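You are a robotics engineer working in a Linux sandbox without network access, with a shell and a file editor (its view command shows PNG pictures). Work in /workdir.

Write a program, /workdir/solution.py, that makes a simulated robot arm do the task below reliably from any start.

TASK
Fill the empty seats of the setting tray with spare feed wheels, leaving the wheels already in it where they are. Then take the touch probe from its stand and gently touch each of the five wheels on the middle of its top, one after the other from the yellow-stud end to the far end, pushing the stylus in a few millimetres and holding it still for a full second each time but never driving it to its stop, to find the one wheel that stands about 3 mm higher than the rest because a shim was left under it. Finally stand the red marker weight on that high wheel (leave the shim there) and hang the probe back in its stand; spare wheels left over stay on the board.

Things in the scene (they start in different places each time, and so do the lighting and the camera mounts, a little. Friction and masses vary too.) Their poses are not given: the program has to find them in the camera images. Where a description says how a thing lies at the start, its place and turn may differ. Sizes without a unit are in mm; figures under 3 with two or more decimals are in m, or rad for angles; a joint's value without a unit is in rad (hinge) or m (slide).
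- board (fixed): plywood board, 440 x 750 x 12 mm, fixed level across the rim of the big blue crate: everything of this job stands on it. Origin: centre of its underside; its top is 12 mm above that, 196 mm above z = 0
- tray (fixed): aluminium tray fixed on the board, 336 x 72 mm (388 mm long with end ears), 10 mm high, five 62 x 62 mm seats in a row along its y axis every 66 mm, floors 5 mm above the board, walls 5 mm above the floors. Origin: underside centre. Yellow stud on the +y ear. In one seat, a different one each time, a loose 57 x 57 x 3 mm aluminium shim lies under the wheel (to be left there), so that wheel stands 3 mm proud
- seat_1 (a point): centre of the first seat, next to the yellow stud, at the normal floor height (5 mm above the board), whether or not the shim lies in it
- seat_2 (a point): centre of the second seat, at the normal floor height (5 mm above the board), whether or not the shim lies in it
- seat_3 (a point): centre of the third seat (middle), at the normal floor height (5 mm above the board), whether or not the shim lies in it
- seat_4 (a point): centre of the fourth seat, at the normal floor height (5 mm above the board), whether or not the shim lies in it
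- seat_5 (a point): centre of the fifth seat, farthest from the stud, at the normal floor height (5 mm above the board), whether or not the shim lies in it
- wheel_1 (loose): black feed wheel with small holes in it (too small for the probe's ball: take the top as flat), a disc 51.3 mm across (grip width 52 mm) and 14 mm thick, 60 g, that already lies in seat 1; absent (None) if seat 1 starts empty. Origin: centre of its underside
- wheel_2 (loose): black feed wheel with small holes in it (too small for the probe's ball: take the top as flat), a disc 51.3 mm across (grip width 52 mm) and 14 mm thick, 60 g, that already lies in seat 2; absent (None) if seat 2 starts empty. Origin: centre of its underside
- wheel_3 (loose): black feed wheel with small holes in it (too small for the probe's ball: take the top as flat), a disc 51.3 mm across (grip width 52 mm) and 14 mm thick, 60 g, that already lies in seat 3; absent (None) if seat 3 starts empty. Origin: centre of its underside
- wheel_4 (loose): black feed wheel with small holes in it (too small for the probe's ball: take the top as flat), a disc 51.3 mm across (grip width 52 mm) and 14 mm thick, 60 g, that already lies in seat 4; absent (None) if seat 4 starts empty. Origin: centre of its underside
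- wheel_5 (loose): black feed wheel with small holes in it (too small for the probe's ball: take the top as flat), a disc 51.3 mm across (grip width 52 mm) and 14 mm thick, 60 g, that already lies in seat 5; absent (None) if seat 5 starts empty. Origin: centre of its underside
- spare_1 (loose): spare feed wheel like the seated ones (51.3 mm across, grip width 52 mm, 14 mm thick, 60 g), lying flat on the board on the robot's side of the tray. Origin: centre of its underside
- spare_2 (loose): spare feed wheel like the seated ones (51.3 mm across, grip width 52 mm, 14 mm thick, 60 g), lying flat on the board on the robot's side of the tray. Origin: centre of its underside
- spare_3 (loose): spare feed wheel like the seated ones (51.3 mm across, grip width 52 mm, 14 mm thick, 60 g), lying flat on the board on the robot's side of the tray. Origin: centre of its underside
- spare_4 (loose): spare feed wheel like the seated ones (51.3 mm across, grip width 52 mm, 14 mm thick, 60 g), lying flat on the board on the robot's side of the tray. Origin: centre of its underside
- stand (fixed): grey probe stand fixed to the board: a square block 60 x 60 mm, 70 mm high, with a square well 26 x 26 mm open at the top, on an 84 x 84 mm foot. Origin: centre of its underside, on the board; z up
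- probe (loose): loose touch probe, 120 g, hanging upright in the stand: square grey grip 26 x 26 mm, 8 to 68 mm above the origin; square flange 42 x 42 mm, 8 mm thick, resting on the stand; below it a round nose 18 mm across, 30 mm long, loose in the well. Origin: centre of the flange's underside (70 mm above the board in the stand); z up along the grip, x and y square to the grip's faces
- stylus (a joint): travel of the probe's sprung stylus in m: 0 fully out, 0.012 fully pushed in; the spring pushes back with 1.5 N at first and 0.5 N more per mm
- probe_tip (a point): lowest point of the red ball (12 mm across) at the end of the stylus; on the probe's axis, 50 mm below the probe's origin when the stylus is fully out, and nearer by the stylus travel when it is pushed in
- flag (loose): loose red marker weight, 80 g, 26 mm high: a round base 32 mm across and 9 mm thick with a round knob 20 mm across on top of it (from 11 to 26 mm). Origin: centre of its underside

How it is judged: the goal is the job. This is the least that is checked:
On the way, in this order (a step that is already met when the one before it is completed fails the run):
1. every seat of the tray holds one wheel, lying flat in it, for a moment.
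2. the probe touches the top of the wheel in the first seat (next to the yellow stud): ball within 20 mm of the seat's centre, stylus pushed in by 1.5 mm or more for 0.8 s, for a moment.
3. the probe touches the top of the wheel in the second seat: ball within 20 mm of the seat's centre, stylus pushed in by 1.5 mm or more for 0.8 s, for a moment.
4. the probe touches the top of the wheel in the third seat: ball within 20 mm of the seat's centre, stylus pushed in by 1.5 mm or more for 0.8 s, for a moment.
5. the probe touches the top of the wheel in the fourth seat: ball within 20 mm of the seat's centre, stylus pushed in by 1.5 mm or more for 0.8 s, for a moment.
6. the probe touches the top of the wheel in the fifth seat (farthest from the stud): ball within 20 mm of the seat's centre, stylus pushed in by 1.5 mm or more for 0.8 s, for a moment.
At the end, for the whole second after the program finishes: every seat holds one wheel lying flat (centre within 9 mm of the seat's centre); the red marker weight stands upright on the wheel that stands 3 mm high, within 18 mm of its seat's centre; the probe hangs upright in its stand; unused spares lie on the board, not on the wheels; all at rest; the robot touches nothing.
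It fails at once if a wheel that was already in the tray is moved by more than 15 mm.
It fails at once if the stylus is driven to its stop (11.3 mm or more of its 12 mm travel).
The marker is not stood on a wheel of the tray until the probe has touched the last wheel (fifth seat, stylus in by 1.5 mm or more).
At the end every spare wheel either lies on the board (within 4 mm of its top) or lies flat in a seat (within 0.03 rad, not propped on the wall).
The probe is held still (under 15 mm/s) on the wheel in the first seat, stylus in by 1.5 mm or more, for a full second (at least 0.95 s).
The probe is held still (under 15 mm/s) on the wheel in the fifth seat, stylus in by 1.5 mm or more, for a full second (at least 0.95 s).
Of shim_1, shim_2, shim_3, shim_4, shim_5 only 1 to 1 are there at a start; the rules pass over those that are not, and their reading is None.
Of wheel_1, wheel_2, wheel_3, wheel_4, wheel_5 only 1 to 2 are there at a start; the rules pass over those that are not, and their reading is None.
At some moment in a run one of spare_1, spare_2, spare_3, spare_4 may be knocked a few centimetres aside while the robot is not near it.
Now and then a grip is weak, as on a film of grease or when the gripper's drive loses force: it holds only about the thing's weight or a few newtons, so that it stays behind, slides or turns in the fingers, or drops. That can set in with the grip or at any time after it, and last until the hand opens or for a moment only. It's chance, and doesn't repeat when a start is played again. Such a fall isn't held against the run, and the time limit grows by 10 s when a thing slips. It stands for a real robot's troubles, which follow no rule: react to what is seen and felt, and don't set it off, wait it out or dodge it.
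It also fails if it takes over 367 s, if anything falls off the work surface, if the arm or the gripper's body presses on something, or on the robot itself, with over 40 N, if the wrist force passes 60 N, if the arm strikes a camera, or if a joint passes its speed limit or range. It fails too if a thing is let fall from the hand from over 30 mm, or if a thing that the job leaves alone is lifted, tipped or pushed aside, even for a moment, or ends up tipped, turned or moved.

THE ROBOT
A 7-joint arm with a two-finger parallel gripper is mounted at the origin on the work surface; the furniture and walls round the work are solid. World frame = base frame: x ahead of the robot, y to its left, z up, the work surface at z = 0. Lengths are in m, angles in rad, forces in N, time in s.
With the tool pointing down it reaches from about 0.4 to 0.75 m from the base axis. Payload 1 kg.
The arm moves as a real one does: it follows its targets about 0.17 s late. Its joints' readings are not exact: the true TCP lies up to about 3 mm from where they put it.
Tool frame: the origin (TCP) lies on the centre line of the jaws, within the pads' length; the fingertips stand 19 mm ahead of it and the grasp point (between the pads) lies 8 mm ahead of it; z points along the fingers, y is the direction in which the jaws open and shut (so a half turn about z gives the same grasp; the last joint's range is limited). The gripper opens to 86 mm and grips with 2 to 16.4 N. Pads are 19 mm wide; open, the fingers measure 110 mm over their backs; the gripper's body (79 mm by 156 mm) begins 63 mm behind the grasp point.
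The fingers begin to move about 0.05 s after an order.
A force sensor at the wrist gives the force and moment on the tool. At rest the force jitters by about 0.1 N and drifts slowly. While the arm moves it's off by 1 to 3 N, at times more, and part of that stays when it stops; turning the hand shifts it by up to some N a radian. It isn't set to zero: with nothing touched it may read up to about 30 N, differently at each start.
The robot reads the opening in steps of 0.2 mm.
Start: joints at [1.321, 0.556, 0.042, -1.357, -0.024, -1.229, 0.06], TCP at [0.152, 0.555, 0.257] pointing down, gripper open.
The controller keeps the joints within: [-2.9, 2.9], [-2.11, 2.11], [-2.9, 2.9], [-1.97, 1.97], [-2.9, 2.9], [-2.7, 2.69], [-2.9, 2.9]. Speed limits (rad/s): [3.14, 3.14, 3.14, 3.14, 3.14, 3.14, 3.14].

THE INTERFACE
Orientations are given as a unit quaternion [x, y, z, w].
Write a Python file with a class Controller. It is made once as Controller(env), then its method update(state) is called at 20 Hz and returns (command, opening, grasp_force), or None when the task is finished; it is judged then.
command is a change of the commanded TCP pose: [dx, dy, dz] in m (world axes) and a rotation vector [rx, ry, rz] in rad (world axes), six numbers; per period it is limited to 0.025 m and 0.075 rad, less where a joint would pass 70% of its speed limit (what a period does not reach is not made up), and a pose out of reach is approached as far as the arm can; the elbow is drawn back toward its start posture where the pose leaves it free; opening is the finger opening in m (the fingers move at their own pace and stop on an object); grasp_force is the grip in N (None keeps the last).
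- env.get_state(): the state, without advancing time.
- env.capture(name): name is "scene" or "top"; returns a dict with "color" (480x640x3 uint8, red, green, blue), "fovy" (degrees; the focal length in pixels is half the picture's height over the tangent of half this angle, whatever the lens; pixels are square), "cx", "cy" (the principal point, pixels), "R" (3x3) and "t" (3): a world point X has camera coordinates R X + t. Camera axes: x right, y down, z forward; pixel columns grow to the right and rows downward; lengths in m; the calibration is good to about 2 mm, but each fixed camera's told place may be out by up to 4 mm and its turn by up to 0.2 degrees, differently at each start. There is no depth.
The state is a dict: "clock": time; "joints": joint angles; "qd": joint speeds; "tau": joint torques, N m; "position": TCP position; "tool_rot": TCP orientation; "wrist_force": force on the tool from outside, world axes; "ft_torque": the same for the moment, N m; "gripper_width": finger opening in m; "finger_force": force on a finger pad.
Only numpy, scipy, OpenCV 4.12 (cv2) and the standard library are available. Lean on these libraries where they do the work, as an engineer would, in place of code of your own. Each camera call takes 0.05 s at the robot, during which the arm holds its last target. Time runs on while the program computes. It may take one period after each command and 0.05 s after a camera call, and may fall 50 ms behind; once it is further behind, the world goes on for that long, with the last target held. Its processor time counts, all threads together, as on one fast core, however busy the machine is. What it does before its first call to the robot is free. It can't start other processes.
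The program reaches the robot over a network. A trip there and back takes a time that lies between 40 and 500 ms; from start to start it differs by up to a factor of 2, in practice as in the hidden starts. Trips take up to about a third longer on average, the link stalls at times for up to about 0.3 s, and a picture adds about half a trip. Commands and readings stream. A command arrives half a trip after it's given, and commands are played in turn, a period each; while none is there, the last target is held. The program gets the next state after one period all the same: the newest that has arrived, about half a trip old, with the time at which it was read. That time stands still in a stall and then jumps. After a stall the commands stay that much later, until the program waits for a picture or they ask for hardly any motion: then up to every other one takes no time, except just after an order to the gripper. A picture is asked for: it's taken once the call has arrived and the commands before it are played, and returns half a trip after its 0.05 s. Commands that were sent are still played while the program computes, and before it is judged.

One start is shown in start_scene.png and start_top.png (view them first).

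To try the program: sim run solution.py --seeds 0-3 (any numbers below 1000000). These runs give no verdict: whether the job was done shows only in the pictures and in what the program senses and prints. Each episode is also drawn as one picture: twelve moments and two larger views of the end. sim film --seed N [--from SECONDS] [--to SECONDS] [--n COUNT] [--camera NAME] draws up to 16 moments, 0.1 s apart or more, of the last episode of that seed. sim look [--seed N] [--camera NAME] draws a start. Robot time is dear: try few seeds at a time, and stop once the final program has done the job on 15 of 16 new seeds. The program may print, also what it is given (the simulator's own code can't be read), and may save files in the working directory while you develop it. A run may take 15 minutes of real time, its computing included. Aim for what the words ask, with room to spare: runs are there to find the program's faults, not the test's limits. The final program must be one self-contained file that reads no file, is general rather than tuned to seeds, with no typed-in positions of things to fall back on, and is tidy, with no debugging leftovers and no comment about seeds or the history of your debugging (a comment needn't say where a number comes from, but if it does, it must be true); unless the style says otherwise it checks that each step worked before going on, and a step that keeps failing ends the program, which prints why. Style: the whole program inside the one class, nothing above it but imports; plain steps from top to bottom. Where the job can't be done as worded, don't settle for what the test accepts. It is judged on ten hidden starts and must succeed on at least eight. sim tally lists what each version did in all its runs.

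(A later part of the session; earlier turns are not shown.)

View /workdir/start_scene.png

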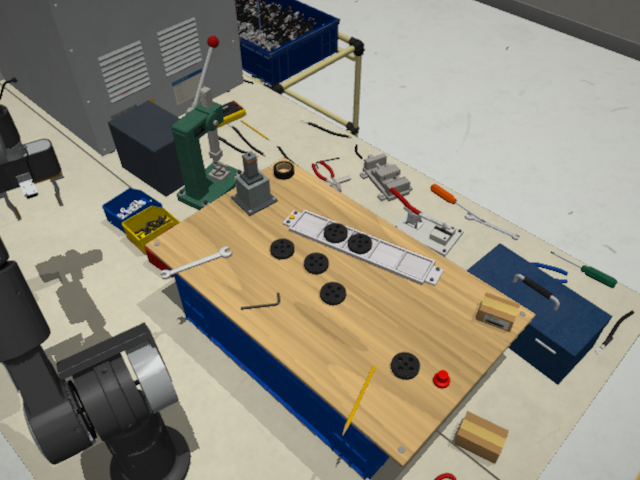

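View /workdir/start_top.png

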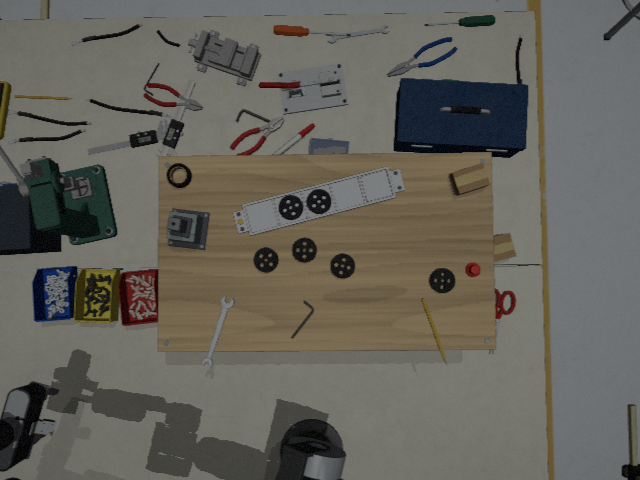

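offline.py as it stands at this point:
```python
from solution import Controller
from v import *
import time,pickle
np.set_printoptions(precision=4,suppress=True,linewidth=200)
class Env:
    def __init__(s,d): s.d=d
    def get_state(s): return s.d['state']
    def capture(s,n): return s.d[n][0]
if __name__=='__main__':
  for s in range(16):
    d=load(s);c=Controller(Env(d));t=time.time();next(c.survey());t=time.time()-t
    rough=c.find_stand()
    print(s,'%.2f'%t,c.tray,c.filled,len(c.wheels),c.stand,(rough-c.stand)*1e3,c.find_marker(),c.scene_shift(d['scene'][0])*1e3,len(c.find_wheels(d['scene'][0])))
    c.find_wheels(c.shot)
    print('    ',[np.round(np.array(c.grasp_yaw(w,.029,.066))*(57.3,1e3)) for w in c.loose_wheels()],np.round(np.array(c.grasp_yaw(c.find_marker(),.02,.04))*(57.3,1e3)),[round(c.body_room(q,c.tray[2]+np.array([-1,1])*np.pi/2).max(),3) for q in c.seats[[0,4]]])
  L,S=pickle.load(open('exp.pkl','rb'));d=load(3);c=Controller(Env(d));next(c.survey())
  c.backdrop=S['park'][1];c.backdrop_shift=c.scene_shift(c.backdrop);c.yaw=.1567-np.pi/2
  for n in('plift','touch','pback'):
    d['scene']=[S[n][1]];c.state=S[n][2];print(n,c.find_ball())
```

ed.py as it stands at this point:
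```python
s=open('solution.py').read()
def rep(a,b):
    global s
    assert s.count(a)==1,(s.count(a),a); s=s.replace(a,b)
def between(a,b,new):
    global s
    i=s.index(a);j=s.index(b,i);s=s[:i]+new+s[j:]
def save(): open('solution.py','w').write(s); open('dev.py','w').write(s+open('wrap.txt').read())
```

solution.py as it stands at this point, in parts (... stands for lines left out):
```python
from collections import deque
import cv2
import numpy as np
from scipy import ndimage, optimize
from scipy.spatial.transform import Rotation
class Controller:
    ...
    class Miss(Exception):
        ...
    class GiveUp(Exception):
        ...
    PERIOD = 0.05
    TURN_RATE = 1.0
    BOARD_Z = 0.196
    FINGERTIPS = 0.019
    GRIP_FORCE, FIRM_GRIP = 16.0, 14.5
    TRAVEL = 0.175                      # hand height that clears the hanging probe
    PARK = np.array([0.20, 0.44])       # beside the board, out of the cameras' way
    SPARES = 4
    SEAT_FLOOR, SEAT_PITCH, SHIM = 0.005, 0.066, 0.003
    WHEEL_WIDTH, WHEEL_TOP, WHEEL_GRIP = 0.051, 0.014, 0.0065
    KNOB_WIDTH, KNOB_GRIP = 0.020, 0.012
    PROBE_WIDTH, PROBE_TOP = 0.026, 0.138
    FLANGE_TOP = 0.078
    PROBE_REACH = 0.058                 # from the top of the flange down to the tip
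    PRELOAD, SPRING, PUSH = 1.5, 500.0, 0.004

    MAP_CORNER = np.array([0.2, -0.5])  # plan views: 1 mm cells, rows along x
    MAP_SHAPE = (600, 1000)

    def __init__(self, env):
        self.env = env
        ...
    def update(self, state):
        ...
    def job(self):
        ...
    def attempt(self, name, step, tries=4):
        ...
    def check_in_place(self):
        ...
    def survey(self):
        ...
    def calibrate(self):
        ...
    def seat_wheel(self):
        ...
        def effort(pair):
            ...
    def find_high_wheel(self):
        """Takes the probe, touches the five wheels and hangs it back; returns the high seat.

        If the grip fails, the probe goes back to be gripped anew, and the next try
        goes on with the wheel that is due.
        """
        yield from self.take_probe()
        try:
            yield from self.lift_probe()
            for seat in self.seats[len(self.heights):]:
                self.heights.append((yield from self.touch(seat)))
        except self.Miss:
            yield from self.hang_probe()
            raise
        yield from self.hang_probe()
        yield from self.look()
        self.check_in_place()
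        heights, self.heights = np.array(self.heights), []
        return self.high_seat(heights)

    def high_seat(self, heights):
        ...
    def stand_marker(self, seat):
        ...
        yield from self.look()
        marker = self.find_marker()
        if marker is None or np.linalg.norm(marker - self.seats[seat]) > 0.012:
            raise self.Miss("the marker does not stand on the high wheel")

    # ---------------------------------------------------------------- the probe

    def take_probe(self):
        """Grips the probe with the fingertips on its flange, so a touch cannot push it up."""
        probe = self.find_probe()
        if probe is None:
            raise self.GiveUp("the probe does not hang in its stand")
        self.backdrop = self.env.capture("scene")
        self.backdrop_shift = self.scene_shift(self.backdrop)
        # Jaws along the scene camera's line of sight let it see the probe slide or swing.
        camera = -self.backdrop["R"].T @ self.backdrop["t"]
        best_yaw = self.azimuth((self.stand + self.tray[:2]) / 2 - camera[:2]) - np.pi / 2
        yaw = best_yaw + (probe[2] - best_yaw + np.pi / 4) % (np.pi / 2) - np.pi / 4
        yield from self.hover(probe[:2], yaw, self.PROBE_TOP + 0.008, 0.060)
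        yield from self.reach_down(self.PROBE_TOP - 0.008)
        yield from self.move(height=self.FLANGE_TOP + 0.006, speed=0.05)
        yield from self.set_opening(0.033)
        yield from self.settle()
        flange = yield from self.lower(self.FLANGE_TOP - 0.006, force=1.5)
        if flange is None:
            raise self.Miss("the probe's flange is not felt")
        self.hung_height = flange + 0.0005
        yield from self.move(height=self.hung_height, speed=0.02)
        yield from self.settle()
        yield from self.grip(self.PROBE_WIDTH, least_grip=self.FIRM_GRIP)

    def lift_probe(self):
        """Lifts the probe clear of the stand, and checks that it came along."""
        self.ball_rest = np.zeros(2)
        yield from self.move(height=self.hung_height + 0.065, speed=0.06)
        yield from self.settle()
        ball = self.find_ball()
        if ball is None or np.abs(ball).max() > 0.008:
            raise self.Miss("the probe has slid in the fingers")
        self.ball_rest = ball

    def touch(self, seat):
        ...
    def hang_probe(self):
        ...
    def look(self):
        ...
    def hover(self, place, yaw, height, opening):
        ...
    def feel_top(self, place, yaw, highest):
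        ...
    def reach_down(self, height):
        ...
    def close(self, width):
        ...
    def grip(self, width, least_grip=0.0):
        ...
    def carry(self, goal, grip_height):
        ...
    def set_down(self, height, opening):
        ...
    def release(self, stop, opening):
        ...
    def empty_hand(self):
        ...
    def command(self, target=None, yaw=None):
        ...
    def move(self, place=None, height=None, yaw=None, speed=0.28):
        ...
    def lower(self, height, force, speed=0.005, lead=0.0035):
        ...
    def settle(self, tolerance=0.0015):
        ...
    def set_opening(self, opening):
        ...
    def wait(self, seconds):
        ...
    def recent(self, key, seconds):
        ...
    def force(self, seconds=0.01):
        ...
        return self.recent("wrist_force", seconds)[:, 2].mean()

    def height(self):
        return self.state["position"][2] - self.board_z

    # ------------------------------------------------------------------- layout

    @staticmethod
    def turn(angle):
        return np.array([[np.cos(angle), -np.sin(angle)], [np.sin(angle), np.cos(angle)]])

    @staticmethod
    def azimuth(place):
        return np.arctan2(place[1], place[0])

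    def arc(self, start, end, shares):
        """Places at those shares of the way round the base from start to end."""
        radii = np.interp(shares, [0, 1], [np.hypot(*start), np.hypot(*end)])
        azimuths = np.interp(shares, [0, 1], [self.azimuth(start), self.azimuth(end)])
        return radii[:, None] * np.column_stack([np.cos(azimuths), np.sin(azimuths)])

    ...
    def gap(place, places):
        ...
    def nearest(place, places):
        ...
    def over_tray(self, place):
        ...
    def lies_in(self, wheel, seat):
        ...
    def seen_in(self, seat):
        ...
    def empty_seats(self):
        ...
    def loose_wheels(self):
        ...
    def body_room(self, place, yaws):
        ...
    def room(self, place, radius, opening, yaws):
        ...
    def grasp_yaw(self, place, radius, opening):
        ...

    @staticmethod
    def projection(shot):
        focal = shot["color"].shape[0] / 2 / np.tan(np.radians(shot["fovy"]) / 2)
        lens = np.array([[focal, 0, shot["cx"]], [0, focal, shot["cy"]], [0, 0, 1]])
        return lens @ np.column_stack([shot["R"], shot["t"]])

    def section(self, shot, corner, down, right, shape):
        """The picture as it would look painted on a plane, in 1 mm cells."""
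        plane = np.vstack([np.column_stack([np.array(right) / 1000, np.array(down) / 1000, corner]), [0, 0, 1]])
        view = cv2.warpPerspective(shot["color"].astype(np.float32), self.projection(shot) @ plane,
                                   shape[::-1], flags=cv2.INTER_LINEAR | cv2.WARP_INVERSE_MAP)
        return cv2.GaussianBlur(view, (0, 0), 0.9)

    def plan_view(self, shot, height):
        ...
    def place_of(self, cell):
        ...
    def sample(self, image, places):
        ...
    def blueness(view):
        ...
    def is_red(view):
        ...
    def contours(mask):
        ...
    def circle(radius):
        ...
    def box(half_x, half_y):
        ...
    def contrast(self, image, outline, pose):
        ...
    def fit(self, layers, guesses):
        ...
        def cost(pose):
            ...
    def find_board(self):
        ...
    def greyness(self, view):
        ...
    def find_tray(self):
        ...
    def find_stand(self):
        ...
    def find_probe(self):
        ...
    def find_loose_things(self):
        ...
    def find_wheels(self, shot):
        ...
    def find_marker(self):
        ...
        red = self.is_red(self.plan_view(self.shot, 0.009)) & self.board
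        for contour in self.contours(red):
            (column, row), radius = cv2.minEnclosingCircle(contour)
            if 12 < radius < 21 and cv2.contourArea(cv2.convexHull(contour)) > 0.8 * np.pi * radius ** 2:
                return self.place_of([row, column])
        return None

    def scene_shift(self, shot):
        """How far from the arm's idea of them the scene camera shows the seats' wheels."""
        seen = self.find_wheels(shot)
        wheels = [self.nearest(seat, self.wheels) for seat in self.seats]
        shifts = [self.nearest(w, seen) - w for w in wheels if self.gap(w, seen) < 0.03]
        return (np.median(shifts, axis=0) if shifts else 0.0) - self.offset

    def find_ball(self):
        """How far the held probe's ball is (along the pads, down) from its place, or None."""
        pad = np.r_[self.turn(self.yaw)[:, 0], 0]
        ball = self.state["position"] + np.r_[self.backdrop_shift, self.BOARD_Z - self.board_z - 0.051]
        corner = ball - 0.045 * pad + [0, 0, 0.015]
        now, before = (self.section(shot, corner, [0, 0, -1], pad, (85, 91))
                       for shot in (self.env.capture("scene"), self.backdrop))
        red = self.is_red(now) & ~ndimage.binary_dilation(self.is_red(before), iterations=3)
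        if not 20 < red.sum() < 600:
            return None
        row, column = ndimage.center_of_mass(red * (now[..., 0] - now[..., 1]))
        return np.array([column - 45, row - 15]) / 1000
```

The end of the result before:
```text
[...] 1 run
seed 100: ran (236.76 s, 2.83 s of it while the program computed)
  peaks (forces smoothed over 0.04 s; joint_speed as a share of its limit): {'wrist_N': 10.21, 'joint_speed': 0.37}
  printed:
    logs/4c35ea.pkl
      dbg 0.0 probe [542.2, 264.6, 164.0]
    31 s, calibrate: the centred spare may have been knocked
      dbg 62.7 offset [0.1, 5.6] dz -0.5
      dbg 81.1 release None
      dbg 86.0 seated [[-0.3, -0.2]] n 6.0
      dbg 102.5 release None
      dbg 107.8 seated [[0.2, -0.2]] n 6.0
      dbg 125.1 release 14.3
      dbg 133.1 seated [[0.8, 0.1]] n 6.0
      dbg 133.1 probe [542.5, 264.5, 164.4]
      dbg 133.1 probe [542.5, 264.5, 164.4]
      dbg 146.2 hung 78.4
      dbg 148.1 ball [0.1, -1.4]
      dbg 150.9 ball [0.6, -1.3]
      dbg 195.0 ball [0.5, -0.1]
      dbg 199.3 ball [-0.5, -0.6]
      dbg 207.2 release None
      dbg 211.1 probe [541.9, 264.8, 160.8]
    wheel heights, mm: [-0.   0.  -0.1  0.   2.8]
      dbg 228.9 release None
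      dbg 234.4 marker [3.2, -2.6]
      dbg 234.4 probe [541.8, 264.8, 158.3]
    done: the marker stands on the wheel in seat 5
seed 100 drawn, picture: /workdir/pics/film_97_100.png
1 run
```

```bash
cd /workdir; python3 - <<'E'
from offline import *
import glob
for f in sorted(glob.glob('logs/*.pkl')):
  L,S=pickle.load(open(f,'rb'));sc=[i for i,x in enumerate(S) if x[0]=='scene']
  if not sc: continue
  d={'state':L[0],'top':[S[0][1]]};c=Controller(Env(d));next(c.survey())
  c.shot=S[sc[0]-1][1];c.find_loose_things();seen=c.find_wheels(S[sc[0]][1])
  W=[c.nearest(q,c.wheels) for q in c.seats]
  print(f,len(seen),[np.round((c.nearest(w,seen)-w)*1e3).astype(int).tolist() for w in W if c.gap(w,seen)<.03])
E
```

```text
logs/1b6a10.pkl 6 [[2, 2], [0, 0], [0, 0], [0, 0], [1, 0]]
logs/4c35ea.pkl 7 [[4, 3], [4, 3], [3, 3], [3, 3], [5, 5]]
logs/4f3bb6.pkl 5 [[0, 3], [0, 3], [2, 5], [0, 3], [0, 3]]
logs/50efe0.pkl 5 [[-7, 2], [-6, 3], [-7, 3], [-6, 3], [-5, 4]]
logs/5abaa7.pkl 6 [[0, 3], [-1, 1], [-1, 1], [-2, 2], [-2, 2]]
logs/5ea21e.pkl 6 [[-3, -1], [-2, -1], [-2, -1], [-1, -1], [1, 0]]
logs/67fb87.pkl 5 [[4, 7], [-4, 1], [-6, -2], [-6, -2], [-6, -2]]
logs/861b9e.pkl 6 [[-4, 3], [-4, 2], [-11, -4], [-1, 4], [-12, -4]]
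logs/8c1a60.pkl 7 [[-6, -3], [-6, -3], [-6, -3], [-7, -2], [-5, -1]]
logs/b7598b.pkl 7 [[-5, -4], [-4, -4], [-2, -2], [-4, -3], [-4, -3]]
logs/ea8901.pkl 5 [[3, -5], [3, -5], [3, -5], [3, -5], [4, -3]]
```

```bash
cd /workdir; python3 - <<'E'
from ed import *
between("    def scene_shift(","    def find_ball(",'''    def scene_shift(self, shot):
        """How far from the arm's idea of them the scene camera shows the seated wheels.

        Seen aslant, a wheel's outline is its top edge on the far side and its bottom
        edge on the near side.
        """
        camera = self.camera_place(shot)
        rim, normals = self.circle(0.0257)
        points = []
        for wheel in (self.nearest(seat, self.wheels) for seat in self.seats):
            lean = (wheel - camera[:2]) / (camera[2] - self.BOARD_Z) * self.WHEEL_TOP / 2
            points.append(wheel - self.tray[:2] + rim + np.outer(np.sign(normals @ lean), lean))
        dark = -np.log(self.plan_view(shot, self.SEAT_FLOOR + self.WHEEL_TOP / 2)[..., 1] + 10)
        shifts = np.arange(-0.021, 0.022, 0.003)
        pose = self.fit([(dark, (np.vstack(points), np.tile(normals, (5, 1))))],
                        [(*(self.tray[:2] + (dx, dy)), 0.0) for dx in shifts for dy in shifts])
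        return pose[:2] - self.tray[:2] - self.offset

''')
rep('''    def section(self''','''    @staticmethod
    def camera_place(shot):
        return -np.transpose(shot["R"]) @ shot["t"]

    def section(self''')
rep('''        camera = -self.backdrop["R"].T @ self.backdrop["t"]
''','''        camera = self.camera_place(self.backdrop)
''')
rep("np.abs(ball).max() > 0.008","np.abs(ball).max() > 0.010")
save()
E
cat > ball.py <<'E'
from offline import *
import glob
from scipy.spatial.transform import Rotation as R
for f in sorted(glob.glob('logs/*.pkl')):
    L,S=pickle.load(open(f,'rb'));sc=[i for i,x in enumerate(S) if x[0]=='scene']
    if not sc: continue
    d={'state':L[0],'top':[S[0][1]]};c=Controller(Env(d));next(c.survey());c.shot=S[sc[0]-1][1];c.find_loose_things()
    c.offset=[l for l in L if l['tag']=='take_probe'][0]['cmd'][:2]-c.stand if 0 else [l for l in L if l['tag']=='lift_probe'][0]['cmd'][:2]-c.stand
    c.board_z-=.0005;c.backdrop=S[sc[0]][1];c.backdrop_shift=c.scene_shift(c.backdrop);o=[]
    for n,sh,st in [S[i] for i in sc[1:]]:
        if st['position'][1]>.4: continue
        d['scene']=[sh];c.state=st;c.yaw=R.from_quat(st['tool_rot']).as_euler('xyz')[2]
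        b=c.find_ball();o.append(None if b is None else np.round(b*1e3).astype(int).tolist())
    print(f,round(np.degrees(c.yaw)),o)
E
python3 ball.py
```

```text
logs/1b6a10.pkl -95 [[3, 3], [-1, 4], [0, 2], [3, 3], [3, 3], [-1, 3], [0, 3], [2, 2]]
logs/4c35ea.pkl -81 [[-1, 1], [1, 1], [1, 2], [-1, 2]]
logs/4f3bb6.pkl -83 [[1, 3], [-1, 2], [0, 2], [1, 3]]
logs/50efe0.pkl -87 [[-1, 2], [0, 2], [1, 3], [-2, 3]]
logs/5abaa7.pkl -81 [[0, 4], [-3, 3], [-1, 2], [0, 3]]
logs/5ea21e.pkl -99 [[3, 2], [-1, 3], [-1, 13], [3, 12], [3, 2], [-1, 3], [1, 2], [2, 2]]
logs/67fb87.pkl -95 [[0, 6], [-1, 1], [0, 3], [1, 6]]
logs/861b9e.pkl -22 [[0, 2], [0, 3], [2, 3], [0, 2]]
logs/8c1a60.pkl -98 [[-1, 2], None, [0, 3], [-2, 4]]
logs/b7598b.pkl -85 [[-1, 3], [0, 2], [1, 1], [-3, 5]]
logs/ea8901.pkl -96 [[1, 5], [-3, 4], [0, 3], [0, 4]]
```

```bash
cd /workdir; python3 - <<'E'
from ed import *
rep("self.BOARD_Z - self.board_z - 0.051]","self.BOARD_Z - self.board_z - self.BALL_SEEN]")
rep("    PRELOAD, SPRING","    BALL_SEEN = 0.054                   # from the fingertips down to the part of the ball in view\n    PRELOAD, SPRING")
save()
E
sim run solution.py --seeds 400-407 | grep -v peaks
```

```bash
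cd /workdir; sed -n '425,$p' solution.py; awk 'length>120' solution.py
```

```text
seed 400: ran (241.27 s, 2.32 s of it while the program computed)
  printed:
    54 s, seat a wheel: the wheel does not lie in seat 4
    wheel heights, mm: [ 3.  -0.  -0.1  0.   0. ]
    done: the marker stands on the wheel in seat 1
seed 401: ran (213.92 s, 1.77 s of it while the program computed)
  printed:
    wheel heights, mm: [ 0.  -0.1 -0.   2.9  0. ]
    done: the marker stands on the wheel in seat 4
seed 402: ran (210.48 s, 2.45 s of it while the program computed)
  printed:
    wheel heights, mm: [ 3.  -0.   0.1 -0.   0. ]
    done: the marker stands on the wheel in seat 1
seed 403: ran (231.52 s, 1.87 s of it while the program computed)
  printed:
    42 s: the grip feels weak
    44 s: the grip feels weak
    wheel heights, mm: [ 3.  -0.   0.  -0.   0.1]
    done: the marker stands on the wheel in seat 1
seed 404: ran (223.75 s, 2.24 s of it while the program computed)
  printed:
    wheel heights, mm: [ 0.   0.  -0.1  3.1 -0.2]
    done: the marker stands on the wheel in seat 4
seed 405: ran (255.61 s, 2.7 s of it while the program computed)
  printed:
    64 s, seat a wheel: the thing has slipped from the fingers
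    wheel heights, mm: [-0.   0.   0.  -0.   3.1]
    done: the marker stands on the wheel in seat 5
seed 406: ran (218.34 s, 1.95 s of it while the program computed)
  printed:
    wheel heights, mm: [-0.   2.8  0.  -0.1  0. ]
    done: the marker stands on the wheel in seat 2
seed 407: ran (252.07 s, 3.27 s of it while the program computed)
  printed:
    54 s, seat a wheel: the wheel does not lie in seat 2
    wheel heights, mm: [-0.4  2.8  0.   0.  -0.1]
    done: the marker stands on the wheel in seat 2
seed 400 drawn, picture: /workdir/pics/film_105_400.png
seed 401 drawn, picture: /workdir/pics/film_105_401.png
seed 402 drawn, picture: /workdir/pics/film_105_402.png
seed 403 drawn, picture: /workdir/pics/film_105_403.png
seed 404 drawn, picture: /workdir/pics/film_105_404.png
seed 405 drawn, picture: /workdir/pics/film_105_405.png
seed 406 drawn, picture: /workdir/pics/film_105_406.png
seed 407 drawn, picture: /workdir/pics/film_105_407.png
8 run
```

```text

        yaws = np.arctan2(across[1], across[0]) + np.array([-np.pi, np.pi]) / 2
        yaw = yaws[np.argmax(np.minimum(self.body_room(goal, yaws), 0.03) - 0.001 * abs(yaws - self.yaw))]
        yield from self.move(height=max(height, self.height() + 0.02), speed=0.1 if near_stand else 0.05)
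        yield from self.settle(0.012)
        for place in route:
            yield from self.move(place + self.offset, yaw=yaw, speed=0.15)
        yield from self.settle(0.003)

    def set_down(self, height, opening):
        """Lowers the held thing until it rests, at that hand height or above, and lets go."""
        if self.height() > height + 0.035:
            yield from self.move(height=height + 0.030, speed=0.12)
            yield from self.settle()
        stop = yield from self.lower(height + 0.005, force=3.0, speed=0.015, lead=0.007)
        if stop is None:
            yield from self.settle()
            stop = yield from self.lower(height + 0.0005, force=1.5)
        yield from self.release(stop, opening)

    def release(self, stop, opening):
        """Opens the fingers; after a contact at height `stop`, first takes the pressure off."""
        self.held_width = None
        if stop is not None:
            yield from self.move(height=stop + 0.001, speed=0.01)
            while self.force() - self.unloaded > 2.0 and self.target[2] < self.board_z + stop + 0.004:
                yield self.command(self.target + [0, 0, 0.0001])
        yield from self.settle()
        yield from self.set_opening(opening)

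    def empty_hand(self):
        """After a miss, sets down where it is whatever is still caught between the fingers."""
        self.held_width = None
        if self.opening == 0.0:
            yield from self.wait(0.8)
            if self.state["gripper_width"] > 0.005:
                stop = yield from self.lower(self.WHEEL_GRIP, force=3.0, speed=0.015, lead=0.006)
                yield from self.release(stop, self.state["gripper_width"] + 0.012)

    # ------------------------------------------------------------------- motion

    def command(self, target=None, yaw=None):
        """One period's command, with the tool pointing down; notices a lost grip."""
        if self.held_width is not None:
            if abs(self.state["gripper_width"] - self.held_width) > 0.004:
                raise self.Miss("the thing has slipped from the fingers")
            if self.state["finger_force"] < self.least_grip:
                raise self.Miss("the grip has gone weak")
        target = self.target if target is None else np.array(target)
        self.yaw = self.yaw if yaw is None else yaw
        rotation = Rotation.from_euler("xz", [np.pi, self.yaw])
        change = np.r_[target - self.target, (rotation * self.rotation.inv()).as_rotvec()]
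        self.target, self.rotation = target, rotation
        return change, self.opening, self.GRIP_FORCE

    def move(self, place=None, height=None, yaw=None, speed=0.28):
        """Moves smoothly, along an arc round the base; what is not given stays."""
        place = self.target[:2] if place is None else place
        z = self.target[2] if height is None else self.board_z + height
        yaw = self.yaw if yaw is None else yaw
        start_z, start_yaw = self.target[2], self.yaw
        legs = np.diff(self.arc(self.target[:2], place, np.linspace(0, 1, 10)), axis=0)
        distance = np.hypot(np.linalg.norm(legs, axis=1).sum(), z - start_z)
        swing = self.azimuth(place) - self.azimuth(self.target)
        wrist_turn = max(abs(yaw - start_yaw), abs(yaw - start_yaw - swing))
        count = int(np.ceil(max(distance / speed, wrist_turn / self.TURN_RATE, 0.3) / self.PERIOD))
        pace = np.minimum(np.sin(np.linspace(0, np.pi, count + 2)[1:-1]), 0.7)
        shares = np.cumsum(pace) / pace.sum()
        for (x, y), share in zip(self.arc(self.target[:2], place, shares), shares):
            yield self.command([x, y, start_z + share * (z - start_z)], start_yaw + share * (yaw - start_yaw))

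    def lower(self, height, force, speed=0.005, lead=0.0035):
        """Goes down until something pushes back; returns that height, or None if nothing does.

        The target never leads the last reading by more than `lead`, which bounds
        the overshoot however late the readings come.
        """
        forces = list(self.recent("wrist_force", 0.3)[:, 2])
        z = self.board_z + height
        deadline = self.state["clock"] + 6.0 + 4 * (self.target[2] - z) / speed
        while self.state["clock"] < deadline:
            forces.append(self.state["wrist_force"][2])
            self.unloaded = np.median(forces)
            if self.force() - self.unloaded > force:
                return self.height()
            if self.height() < height + 0.0008:
                return None
            floor = max(z, self.state["position"][2] - lead)
            down = np.clip(self.target[2] - floor, 0.0, speed * self.PERIOD)
            yield self.command(self.target - [0, 0, down])
        return self.height()

    def settle(self, tolerance=0.0015):
        """Waits until the arm has arrived and is all but still."""
        start = self.state["clock"]
        while self.state["clock"] < start + 3.0:
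            yield self.command()
            errors = self.recent("position", 0.2) - self.target
            if np.abs(errors).max() < tolerance and np.ptp(errors, axis=0).max() < tolerance / 3:
                return
        if np.abs(errors[-1]).max() > max(tolerance, 0.005):
            self.target = np.array(self.state["position"], float)
            raise self.Miss("the arm does not get to its target")

    def set_opening(self, opening):
        """Moves the empty fingers gently to an opening, and waits for them."""
        width = self.state["gripper_width"]
        for self.opening in np.linspace(width, opening, 2 + int(abs(opening - width) / 0.005))[1:]:
            yield self.command()
        start = self.state["clock"]
        while abs(self.state["gripper_width"] - opening) > 0.001 and self.state["clock"] < start + 2.0:
            yield self.command()

    def wait(self, seconds):
        start = self.state["clock"]
        while self.state["clock"] < start + seconds:
            yield self.command()

    def recent(self, key, seconds):
        """Readings that span the last seconds, oldest first."""
        count = sum(s["clock"] > self.state["clock"] - seconds for s in self.history)
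        return np.array([s[key] for s in list(self.history)[-count - 1:]])

    def force(self, seconds=0.01):
        """Mean upward force on the tool."""
        return self.recent("wrist_force", seconds)[:, 2].mean()

    def height(self):
        return self.state["position"][2] - self.board_z

    # ------------------------------------------------------------------- layout

    @staticmethod
    def turn(angle):
        return np.array([[np.cos(angle), -np.sin(angle)], [np.sin(angle), np.cos(angle)]])

    @staticmethod
    def azimuth(place):
        return np.arctan2(place[1], place[0])

    def arc(self, start, end, shares):
        """Places at those shares of the way round the base from start to end."""
        radii = np.interp(shares, [0, 1], [np.hypot(*start), np.hypot(*end)])
        azimuths = np.interp(shares, [0, 1], [self.azimuth(start), self.azimuth(end)])
        return radii[:, None] * np.column_stack([np.cos(azimuths), np.sin(azimuths)])

    @staticmethod
    def gap(place, places):
        return min((np.linalg.norm(place - p) for p in places), default=np.inf)

    @staticmethod
    def nearest(place, places):
        return min(places, key=lambda p: np.linalg.norm(place - p), default=place)

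    def over_tray(self, place):
        """Whether a wheel at that place would rest on the tray."""
        local = np.abs((place - self.tray[:2]) @ self.turn(self.tray[2]))
        body_and_ears = np.array([[0.036, 0.168], [0.022, 0.194]])
        return np.linalg.norm(np.maximum(local - body_and_ears, 0), axis=1).min() < 0.023

    def lies_in(self, wheel, seat):
        """A new wheel has to be clear of the walls; one known to be in may have slid up to them."""
        limit = 0.009 if seat in self.kept else 0.0065 if seat in self.filled else 0.0045
        return np.abs((wheel - self.seats[seat]) @ self.turn(self.tray[2])).max() < limit

    def seen_in(self, seat):
        return any(self.lies_in(wheel, seat) for wheel in self.wheels)

    def empty_seats(self):
        return [seat for seat in range(5) if seat not in self.filled]

    def loose_wheels(self):
        return [w for w in self.wheels if not any(self.lies_in(w, i) for i in range(5))]

    def body_room(self, place, yaws):
        """For each yaw, the gap between the probe and the gripper's body with its bracket."""
        x, y = np.array([(self.stand - place) @ self.turn(yaw) for yaw in yaws]).T
        body = np.hypot(np.maximum(abs(x) - 0.030, 0), np.maximum(abs(y) - 0.078, 0))
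        bracket = np.hypot(np.maximum(abs(x + 0.032) - 0.032, 0), np.maximum(abs(y) - 0.018, 0))
        return np.minimum(body, bracket) - 0.025

    def room(self, place, radius, opening, yaws):
        """For each yaw, the least gap between the open hand and anything but the thing it takes."""
        cells = np.mgrid[-80:81, -80:81].transpose(1, 2, 0) / 1000
        if self.over_tray(place):
            taken = np.any([np.linalg.norm(place + cells - w, axis=2) < 0.026
                            for w in self.wheels + [self.stand]], axis=0)
        else:
            taken = self.sample(self.clutter, place + cells) > 0.5
        taken &= np.linalg.norm(cells, axis=2) > radius
        free = cv2.distanceTransform((~taken).astype(np.uint8), cv2.DIST_L2, 3) / 1000
        finger = np.mgrid[-0.010:0.010:5j, opening / 2:opening / 2 + 0.012:4j].reshape(2, -1).T
        fingers = np.vstack([finger, -finger])
        gaps = [ndimage.map_coordinates(free, self.turn(yaw) @ fingers.T * 1000 + 80, order=1).min()
                for yaw in yaws]
        return np.minimum(np.minimum(gaps, self.body_room(place, yaws)), 0.015)

    def grasp_yaw(self, place, radius, opening):
        """The yaw with most room, near the one the tray needs; returns it and that room."""
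        yaws = self.azimuth(place) + np.radians(np.arange(-120, 121, 7.5))
        room = self.room(place, radius, opening, yaws)
        best = np.argmax(room - 0.003 * np.abs(np.cos(yaws - self.tray[2])) + 0.0001 * yaws)
        return yaws[best], room[best]

    # ------------------------------------------------------------------- vision

    @staticmethod
    def projection(shot):
        focal = shot["color"].shape[0] / 2 / np.tan(np.radians(shot["fovy"]) / 2)
        lens = np.array([[focal, 0, shot["cx"]], [0, focal, shot["cy"]], [0, 0, 1]])
        return lens @ np.column_stack([shot["R"], shot["t"]])

    @staticmethod
    def camera_place(shot):
        return -np.transpose(shot["R"]) @ shot["t"]

    def section(self, shot, corner, down, right, shape):
        """The picture as it would look painted on a plane, in 1 mm cells."""
        plane = np.vstack([np.column_stack([np.array(right) / 1000, np.array(down) / 1000, corner]), [0, 0, 1]])
        view = cv2.warpPerspective(shot["color"].astype(np.float32), self.projection(shot) @ plane,
                                   shape[::-1], flags=cv2.INTER_LINEAR | cv2.WARP_INVERSE_MAP)
        return cv2.GaussianBlur(view, (0, 0), 0.9)

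    def plan_view(self, shot, height):
        corner = [*self.MAP_CORNER, self.BOARD_Z + height]
        return self.section(shot, corner, [1, 0, 0], [0, 1, 0], self.MAP_SHAPE)

    def place_of(self, cell):
        return self.MAP_CORNER + np.asarray(cell) / 1000

    def sample(self, image, places):
        cells = np.moveaxis((places - self.MAP_CORNER) * 1000, -1, 0)
        return ndimage.map_coordinates(image, cells, order=1, mode="nearest")

    @staticmethod
    def blueness(view):
        """High on grey, low on wood, and much the same in shadow."""
        return (2 * view[..., 2] + 4) / (view[..., 0] + view[..., 1] + 4)

    @staticmethod
    def is_red(view):
        return view[..., 0] > 1.55 * view[..., 1:].max(axis=2) + 5

    @staticmethod
    def contours(mask):
        return cv2.findContours(mask.astype(np.uint8), cv2.RETR_EXTERNAL, cv2.CHAIN_APPROX_NONE)[0]

    @staticmethod
    def circle(radius):
        """An outline: points and their outward normals."""
        angles = np.linspace(0, 2 * np.pi, 48, endpoint=False)
        normals = np.column_stack([np.cos(angles), np.sin(angles)])
        return radius * normals, normals

    @staticmethod
    def box(half_x, half_y):
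        """An outline: points and their outward normals."""
        normals = np.repeat([[1, 0], [-1, 0], [0, 1], [0, -1]], 16, axis=0)
        along = np.tile(np.linspace(-0.85, 0.85, 16), 4)[:, None]
        return (normals + along * normals[:, ::-1]) * (half_x, half_y), normals

    def contrast(self, image, outline, pose):
        """Inside minus outside, at each point of an outline at pose (x, y, yaw)."""
        points, normals = outline
        inside, outside = ((points + step * normals) @ self.turn(pose[2]).T + pose[:2]
                           for step in (-0.002, 0.002))
        return self.sample(image, inside) - self.sample(image, outside)

    def fit(self, layers, guesses):
        """The pose that lays each layer's outline on an edge of its image."""
        def cost(pose):
            return -sum(self.contrast(image, outline, pose).mean() for image, outline in layers)

        start = min(np.array(guesses), key=cost)
        simplex = start + np.vstack([np.zeros(3), np.diag([0.002, 0.002, 0.02])])
        return optimize.minimize(cost, start, method="Nelder-Mead",
                                 options={"initial_simplex": simplex, "xatol": 2e-4, "fatol": 1e-3}).x

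    def find_board(self):
        """Notes the wood's colour and the area that it covers."""
        blue = self.blueness(self.plan_view(self.shot, 0.0))
        self.wood = np.median(blue[150:450, 250:750])
        wooden = ndimage.binary_opening(np.abs(np.log(blue / self.wood)) < 0.13, iterations=2)
        outline = cv2.convexHull(max(self.contours(wooden), key=cv2.contourArea))
        self.board = cv2.fillConvexPoly(np.zeros(self.MAP_SHAPE, np.uint8), outline, 1) > 0

    def greyness(self, view):
        """From 0 on wood, lit or shaded, to 1 on grey things on the board."""
        return np.clip((self.blueness(view) / self.wood - 1.04) / 0.12, 0, 1) * self.board

    def find_tray(self):
        """The tray's pose, with its y axis toward the yellow stud."""
        view = self.plan_view(self.shot, 0.005)
        grey = cv2.blur(self.greyness(view), (4, 4))[::4, ::4].astype(np.float32)
        cells = np.mgrid[-55:56, -55:56].transpose(1, 2, 0) * 0.004
        matches = []
        for yaw in np.radians(np.arange(-90, 90, 2)):
            local = np.abs(cells @ self.turn(yaw))
            bar, border = ((local < half).all(axis=2) for half in ((0.036, 0.190), (0.052, 0.206)))
            match = cv2.filter2D(grey, -1, (2.0 * bar - border) / bar.sum(), borderType=cv2.BORDER_CONSTANT)
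            cell = np.unravel_index(match.argmax(), match.shape)
            matches.append((match.max(), *self.place_of(4 * np.array(cell)), yaw))
        quality, x, y, yaw = max(matches)
        if quality < 0.6:
            raise self.GiveUp("the tray is not seen")

        blue = self.blueness(view)
        sides, ears = self.box(0.036, 0.168), self.box(0.022, 0.194)
        outline = [np.vstack([side[:32], ear[32:]]) for side, ear in zip(sides, ears)]
        shifts = np.arange(-0.009, 0.010, 0.003)
        pose = self.fit([(blue, outline)], [(x + dx, y + dy, yaw + turn) for dx in shifts for dy in shifts
                                            for turn in (-0.017, 0.0, 0.017)])
        to_ear = np.outer(np.linspace(0.174, 0.190, 9), self.turn(pose[2])[:, 1])
        if self.sample(blue, pose[:2] - to_ear).min() < self.sample(blue, pose[:2] + to_ear).min():
            pose[2] += np.pi
        return pose

    def find_stand(self):
        """The rough place of the stand: the largest grey patch beside the tray."""
        places = self.place_of(np.indices(self.MAP_SHAPE).transpose(1, 2, 0))
        on_tray = (np.abs((places - self.tray[:2]) @ self.turn(self.tray[2])) < (0.04, 0.2)).all(axis=2)
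        view = self.plan_view(self.shot, 0.03)
        dark = view[..., 0] < 0.9 * np.median(view[..., 0][self.board])
        cover = cv2.blur(self.greyness(view) * (dark & ~on_tray), (85, 85))
        return self.place_of(np.unravel_index(cover.argmax(), cover.shape))

    def find_probe(self):
        """The pose of the probe hanging in the stand, or None: light top, dark dot, dark flange."""
        top, flange = (np.log(self.plan_view(self.shot, height)[..., 2] + 10) for height in (self.PROBE_TOP, 0.076))
        layers = [(top, self.box(0.013, 0.013)), (-flange, self.box(0.021, 0.021)), (-top / 2, self.circle(0.0025))]
        shifts = np.arange(-0.009, 0.010, 0.003)
        pose = self.fit(layers, [(*(self.stand + (dx, dy)), yaw) for dx in shifts for dy in shifts
                                 for yaw in np.radians(np.arange(-45, 45, 10))])
        clear = all(self.contrast(image, outline, pose).mean() > 0.05 for image, outline in layers)
        return pose if clear else None

    def find_loose_things(self):
        """Notes the wheels, and wherever else the board is not bare."""
        self.wheels = self.find_wheels(self.shot)[:len(self.kept) + self.SPARES]
        view = self.plan_view(self.shot, 0.009)
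        dark = view[..., 1] < 0.5 * np.median(view[..., 1][self.board])
        self.clutter = (dark | (np.abs(np.log(self.blueness(view) / self.wood)) > 0.16)).astype(np.float32)
        for wheel in self.wheels:
            row, column = np.round((wheel - self.MAP_CORNER) * 1000)
            cv2.circle(self.clutter, (int(column), int(row)), 26, 1.0, cv2.FILLED)

    def find_wheels(self, shot):
        """Centres of the black discs on the board, the clearest first."""
        dark = -np.log(self.plan_view(shot, 0.009)[..., 1] + 10)
        radii = np.hypot(*np.mgrid[-33:34, -33:34])
        disc, ring = radii < 24, (radii > 28) & (radii < 33)
        match = cv2.filter2D(dark, -1, disc / disc.sum() - ring / ring.sum())
        peaks = (match == cv2.dilate(match, np.ones((21, 21)))) & (match > 0.15) & self.board
        rim = self.circle(0.0262)
        found = []
        for guess in self.place_of(np.argwhere(peaks)):
            if np.linalg.norm(guess - self.stand) < 0.055:
                continue
            centre = self.fit([(dark, rim)], [(*guess, 0.0)])[:2]
            core, edge, *around = (self.sample(dark, centre + radius * rim[1])
                                   for radius in (0.008, 0.022, 0.029, 0.032, 0.035))
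            weak, strong = np.percentile(edge - np.min(around, axis=0), [20, 75])
            solid = np.median(edge - core) < 0.25 * strong
            if solid and weak > max(0.33, 0.3 * strong) and self.gap(centre, [c for _, c in found]) > 0.01:
                found.append((weak, centre))
        return [centre for _, centre in sorted(found, key=lambda item: -item[0])]

    def find_marker(self):
        """The marker's centre if it stands upright, and so looks round, or None."""
        red = self.is_red(self.plan_view(self.shot, 0.009)) & self.board
        for contour in self.contours(red):
            (column, row), radius = cv2.minEnclosingCircle(contour)
            if 12 < radius < 21 and cv2.contourArea(cv2.convexHull(contour)) > 0.8 * np.pi * radius ** 2:
                return self.place_of([row, column])
        return None

    def scene_shift(self, shot):
        """How far from the arm's idea of them the scene camera shows the seated wheels.

        Seen aslant, a wheel's outline is its top edge on the far side and its bottom
        edge on the near side.
        """
        camera = self.camera_place(shot)
        rim, normals = self.circle(0.0257)
        points = []
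        for wheel in (self.nearest(seat, self.wheels) for seat in self.seats):
            lean = (wheel - camera[:2]) / (camera[2] - self.BOARD_Z) * self.WHEEL_TOP / 2
            points.append(wheel - self.tray[:2] + rim + np.outer(np.sign(normals @ lean), lean))
        dark = -np.log(self.plan_view(shot, self.SEAT_FLOOR + self.WHEEL_TOP / 2)[..., 1] + 10)
        shifts = np.arange(-0.021, 0.022, 0.003)
        pose = self.fit([(dark, (np.vstack(points), np.tile(normals, (5, 1))))],
                        [(*(self.tray[:2] + (dx, dy)), 0.0) for dx in shifts for dy in shifts])
        return pose[:2] - self.tray[:2] - self.offset

    def find_ball(self):
        """How far the held probe's ball is (along the pads, down) from its place, or None."""
        pad = np.r_[self.turn(self.yaw)[:, 0], 0]
        ball = self.state["position"] + np.r_[self.backdrop_shift, self.BOARD_Z - self.board_z - self.BALL_SEEN]
        corner = ball - 0.045 * pad + [0, 0, 0.015]
        now, before = (self.section(shot, corner, [0, 0, -1], pad, (85, 91))
                       for shot in (self.env.capture("scene"), self.backdrop))
        red = self.is_red(now) & ~ndimage.binary_dilation(self.is_red(before), iterations=3)
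        if not 20 < red.sum() < 600:
            return None
        row, column = ndimage.center_of_mass(red * (now[..., 0] - now[..., 1]))
        return np.array([column - 45, row - 15]) / 1000
```

```bash
cd /workdir; sim run solution.py --seeds 408-415 | grep -v drawn; python3 - <<'E'
import cv2,glob,numpy as np
ims=[]
for s in range(400,416):
    im=cv2.imread(sorted(glob.glob(f'pics/film_*_{s}.png'))[-1])
    a=cv2.resize(im[800:1020,125:465],None,fx=1.4,fy=1.4,interpolation=cv2.INTER_CUBIC);cv2.putText(a,str(s),(200,300),0,.7,(255,0,0),2);ims.append(a)
cv2.imwrite('m.png',np.vstack([np.hstack(ims[i:i+4]) for i in range(0,16,4)]))
E
sim tally | tail -25
```

View /workdir/m.png

```text
seed 408: ran (209.96 s, 2.12 s of it while the program computed)
  peaks (forces smoothed over 0.04 s; joint_speed as a share of its limit): {'wrist_N': 8.44, 'joint_speed': 0.41}
  printed:
    wheel heights, mm: [ 3.1  0.   0.  -0.  -0.1]
    195 s: the grip feels weak
    done: the marker stands on the wheel in seat 1
seed 409: ran (228.15 s, 3.08 s of it while the program computed)
  peaks (forces smoothed over 0.04 s; joint_speed as a share of its limit): {'wrist_N': 12.33, 'joint_speed': 0.41}
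  printed:
    wheel heights, mm: [ 3.  -0.1 -0.1  0.   0. ]
    done: the marker stands on the wheel in seat 1
seed 410: ran (232.57 s, 2.73 s of it while the program computed)
  peaks (forces smoothed over 0.04 s; joint_speed as a share of its limit): {'wrist_N': 10.56, 'joint_speed': 0.4}
  printed:
    63 s: the grip feels weak
    wheel heights, mm: [-0.   3.1 -0.4  0.   0. ]
    done: the marker stands on the wheel in seat 2
seed 411: ran (248.1 s, 3.01 s of it while the program computed)
  peaks (forces smoothed over 0.04 s; joint_speed as a share of its limit): {'wrist_N': 11.8, 'joint_speed': 0.41}
  printed:
    30 s, calibrate: the centred spare may have been knocked
    134 s: the grip feels weak
    147 s, find the high wheel: the grip has gone weak
    wheel heights, mm: [-0.   2.9 -0.1  0.   0. ]
    232 s: the grip feels weak
    done: the marker stands on the wheel in seat 2
seed 412: ran (243.4 s, 3.21 s of it while the program computed)
  peaks (forces smoothed over 0.04 s; joint_speed as a share of its limit): {'wrist_N': 11.4, 'joint_speed': 0.38}
  printed:
    31 s, calibrate: the centred spare may have been knocked
    wheel heights, mm: [ 0.  -0.   2.8 -0.1  0. ]
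    done: the marker stands on the wheel in seat 3
seed 413: ran (214.95 s, 2.81 s of it while the program computed)
  peaks (forces smoothed over 0.04 s; joint_speed as a share of its limit): {'wrist_N': 13.21, 'joint_speed': 0.38}
  printed:
    wheel heights, mm: [ 0.1 -0.   0.   2.9 -0.1]
    done: the marker stands on the wheel in seat 4
seed 414: ran (232.92 s, 3.28 s of it while the program computed)
  peaks (forces smoothed over 0.04 s; joint_speed as a share of its limit): {'wrist_N': 10.76, 'joint_speed': 0.41}
  printed:
    43 s, seat a wheel: the fingers do not close on the thing squarely
    wheel heights, mm: [-0.1  0.   3.   0.1 -0. ]
    done: the marker stands on the wheel in seat 3
seed 415: ran (197.25 s, 2.29 s of it while the program computed)
  peaks (forces smoothed over 0.04 s; joint_speed as a share of its limit): {'wrist_N': 14.88, 'joint_speed': 0.41}
  printed:
    40 s: the grip feels weak
    wheel heights, mm: [-0.   2.9  0.  -0.1  0. ]
    done: the marker stands on the wheel in seat 2
8 run
versions 1-3: 59 runs
version 4, exp.py: 1 runs, on seeds 3; peak wrist force 13 N, highest fall 0 mm, largest shift of a thing to be left alone 3 mm
version 5, dev.py: 2 runs, on seeds 0-1; peak wrist force 13 N, highest fall 0 mm, largest shift of a thing to be left alone 3 mm
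version 6, dev.py: 6 runs, on seeds 2-7; peak wrist force 15 N, highest fall 1 mm, largest shift of a thing to be left alone 2 mm
version 7, inj.py: 3 runs, on seeds 3-5; peak wrist force 17 N, highest fall 18 mm, largest shift of a thing to be left alone 3 mm
version 8, inj.py: 1 runs, on seeds 4; peak wrist force 15 N, highest fall 76 mm, largest shift of a thing to be left alone 0 mm
version 9, inj.py: 1 runs, on seeds 4; peak wrist force 15 N, highest fall 6 mm, largest shift of a thing to be left alone 4 mm
version 10, solution.py: 8 runs, on seeds 100-107; peak wrist force 14 N, highest fall 1 mm, largest shift of a thing to be left alone 3 mm
version 11, short.py: 4 runs, on seeds 100-102,106; peak wrist force 12 N, highest fall 0 mm, largest shift of a thing to be left alone 0 mm
version 12, solution.py: 8 runs, on seeds 300-307; peak wrist force 15 N, highest fall 2 mm, largest shift of a thing to be left alone 2 mm
version 13, dev.py: 2 runs, on seeds 306-307; peak wrist force 12 N, highest fall 1 mm, largest shift of a thing to be left alone 2 mm
version 14, dev.py: 2 runs, on seeds 100,307; peak wrist force 11 N, highest fall 1 mm, largest shift of a thing to be left alone 3 mm
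version 15, solution.py as it stands: 16 runs, on seeds 400-415; peak wrist force 15 N, highest fall 1 mm, largest shift of a thing to be left alone 3 mm
```

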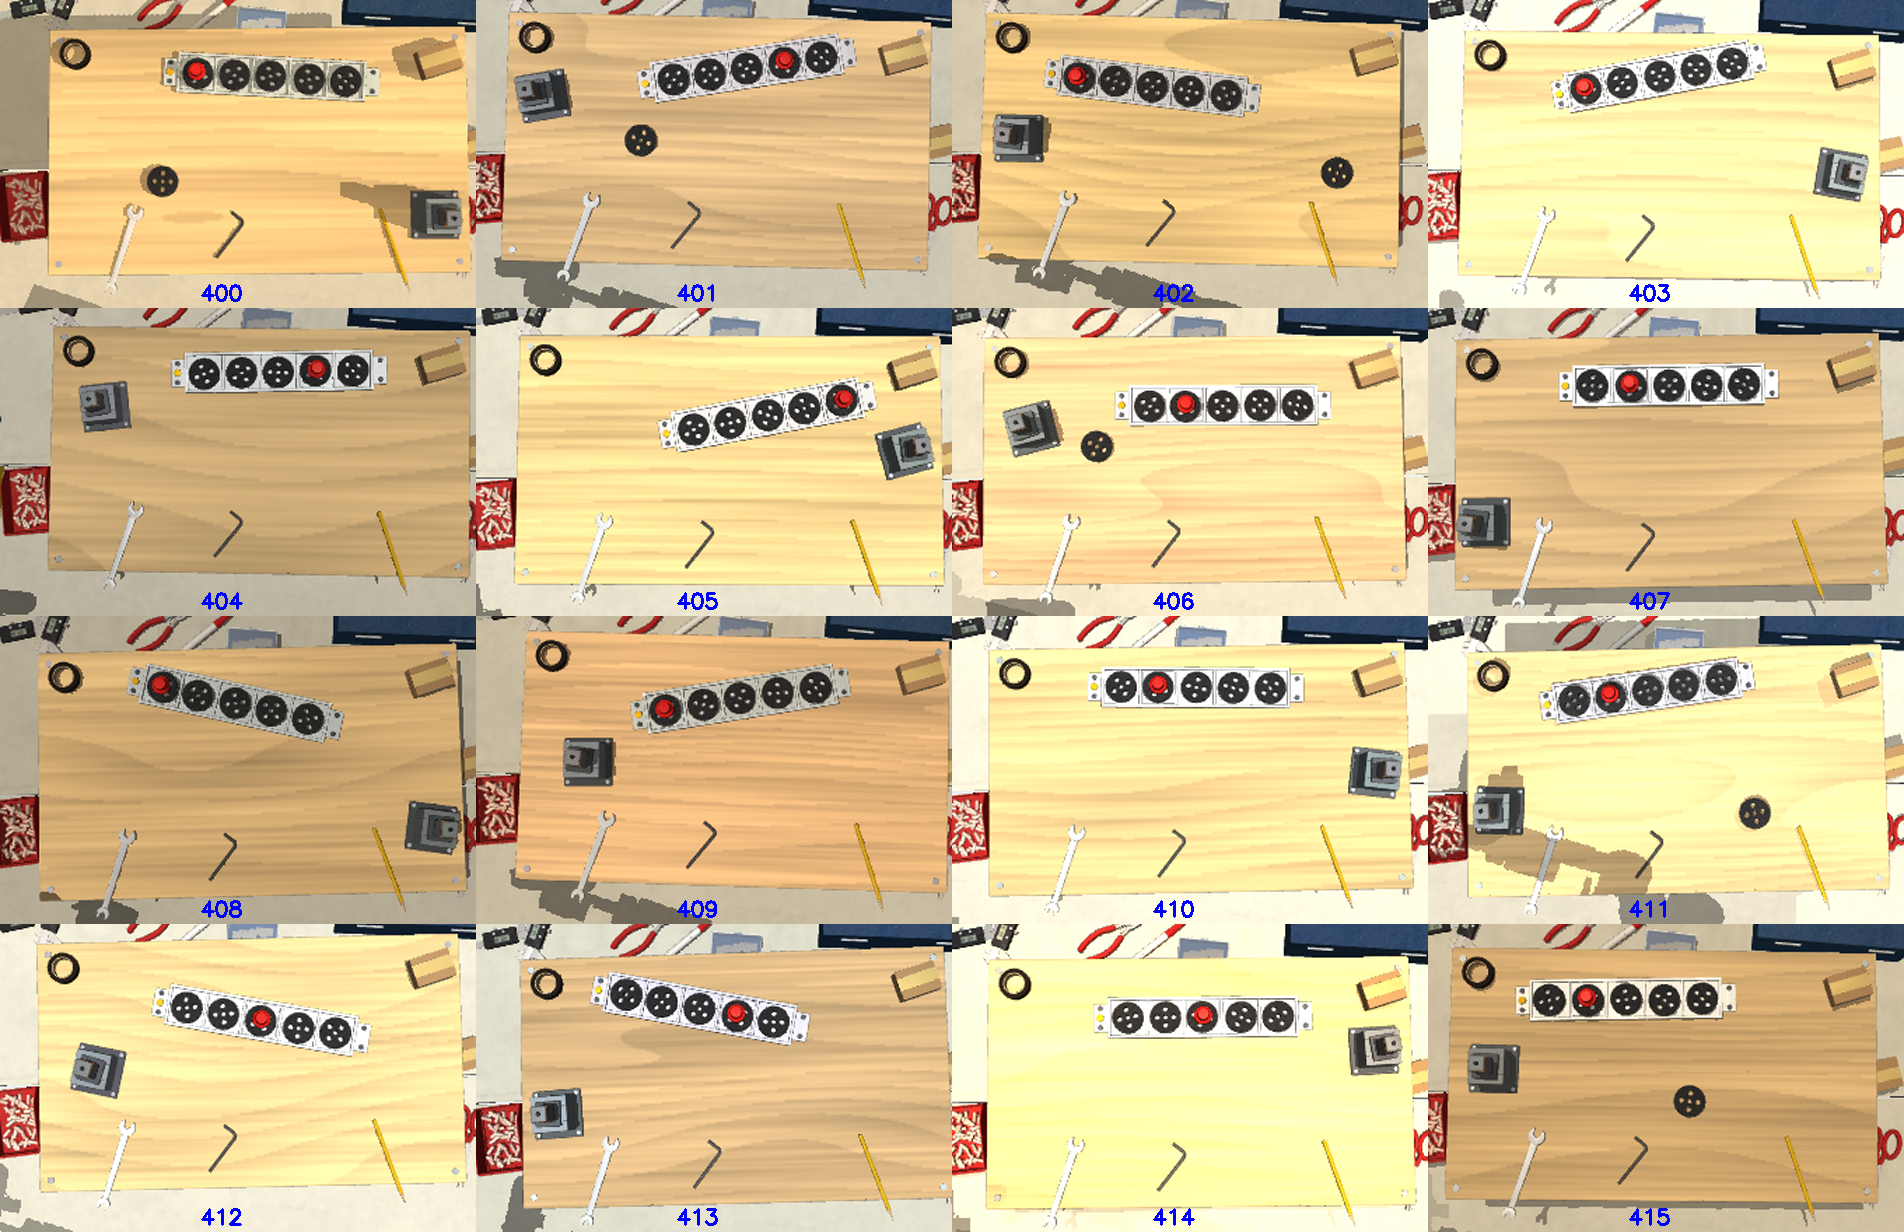

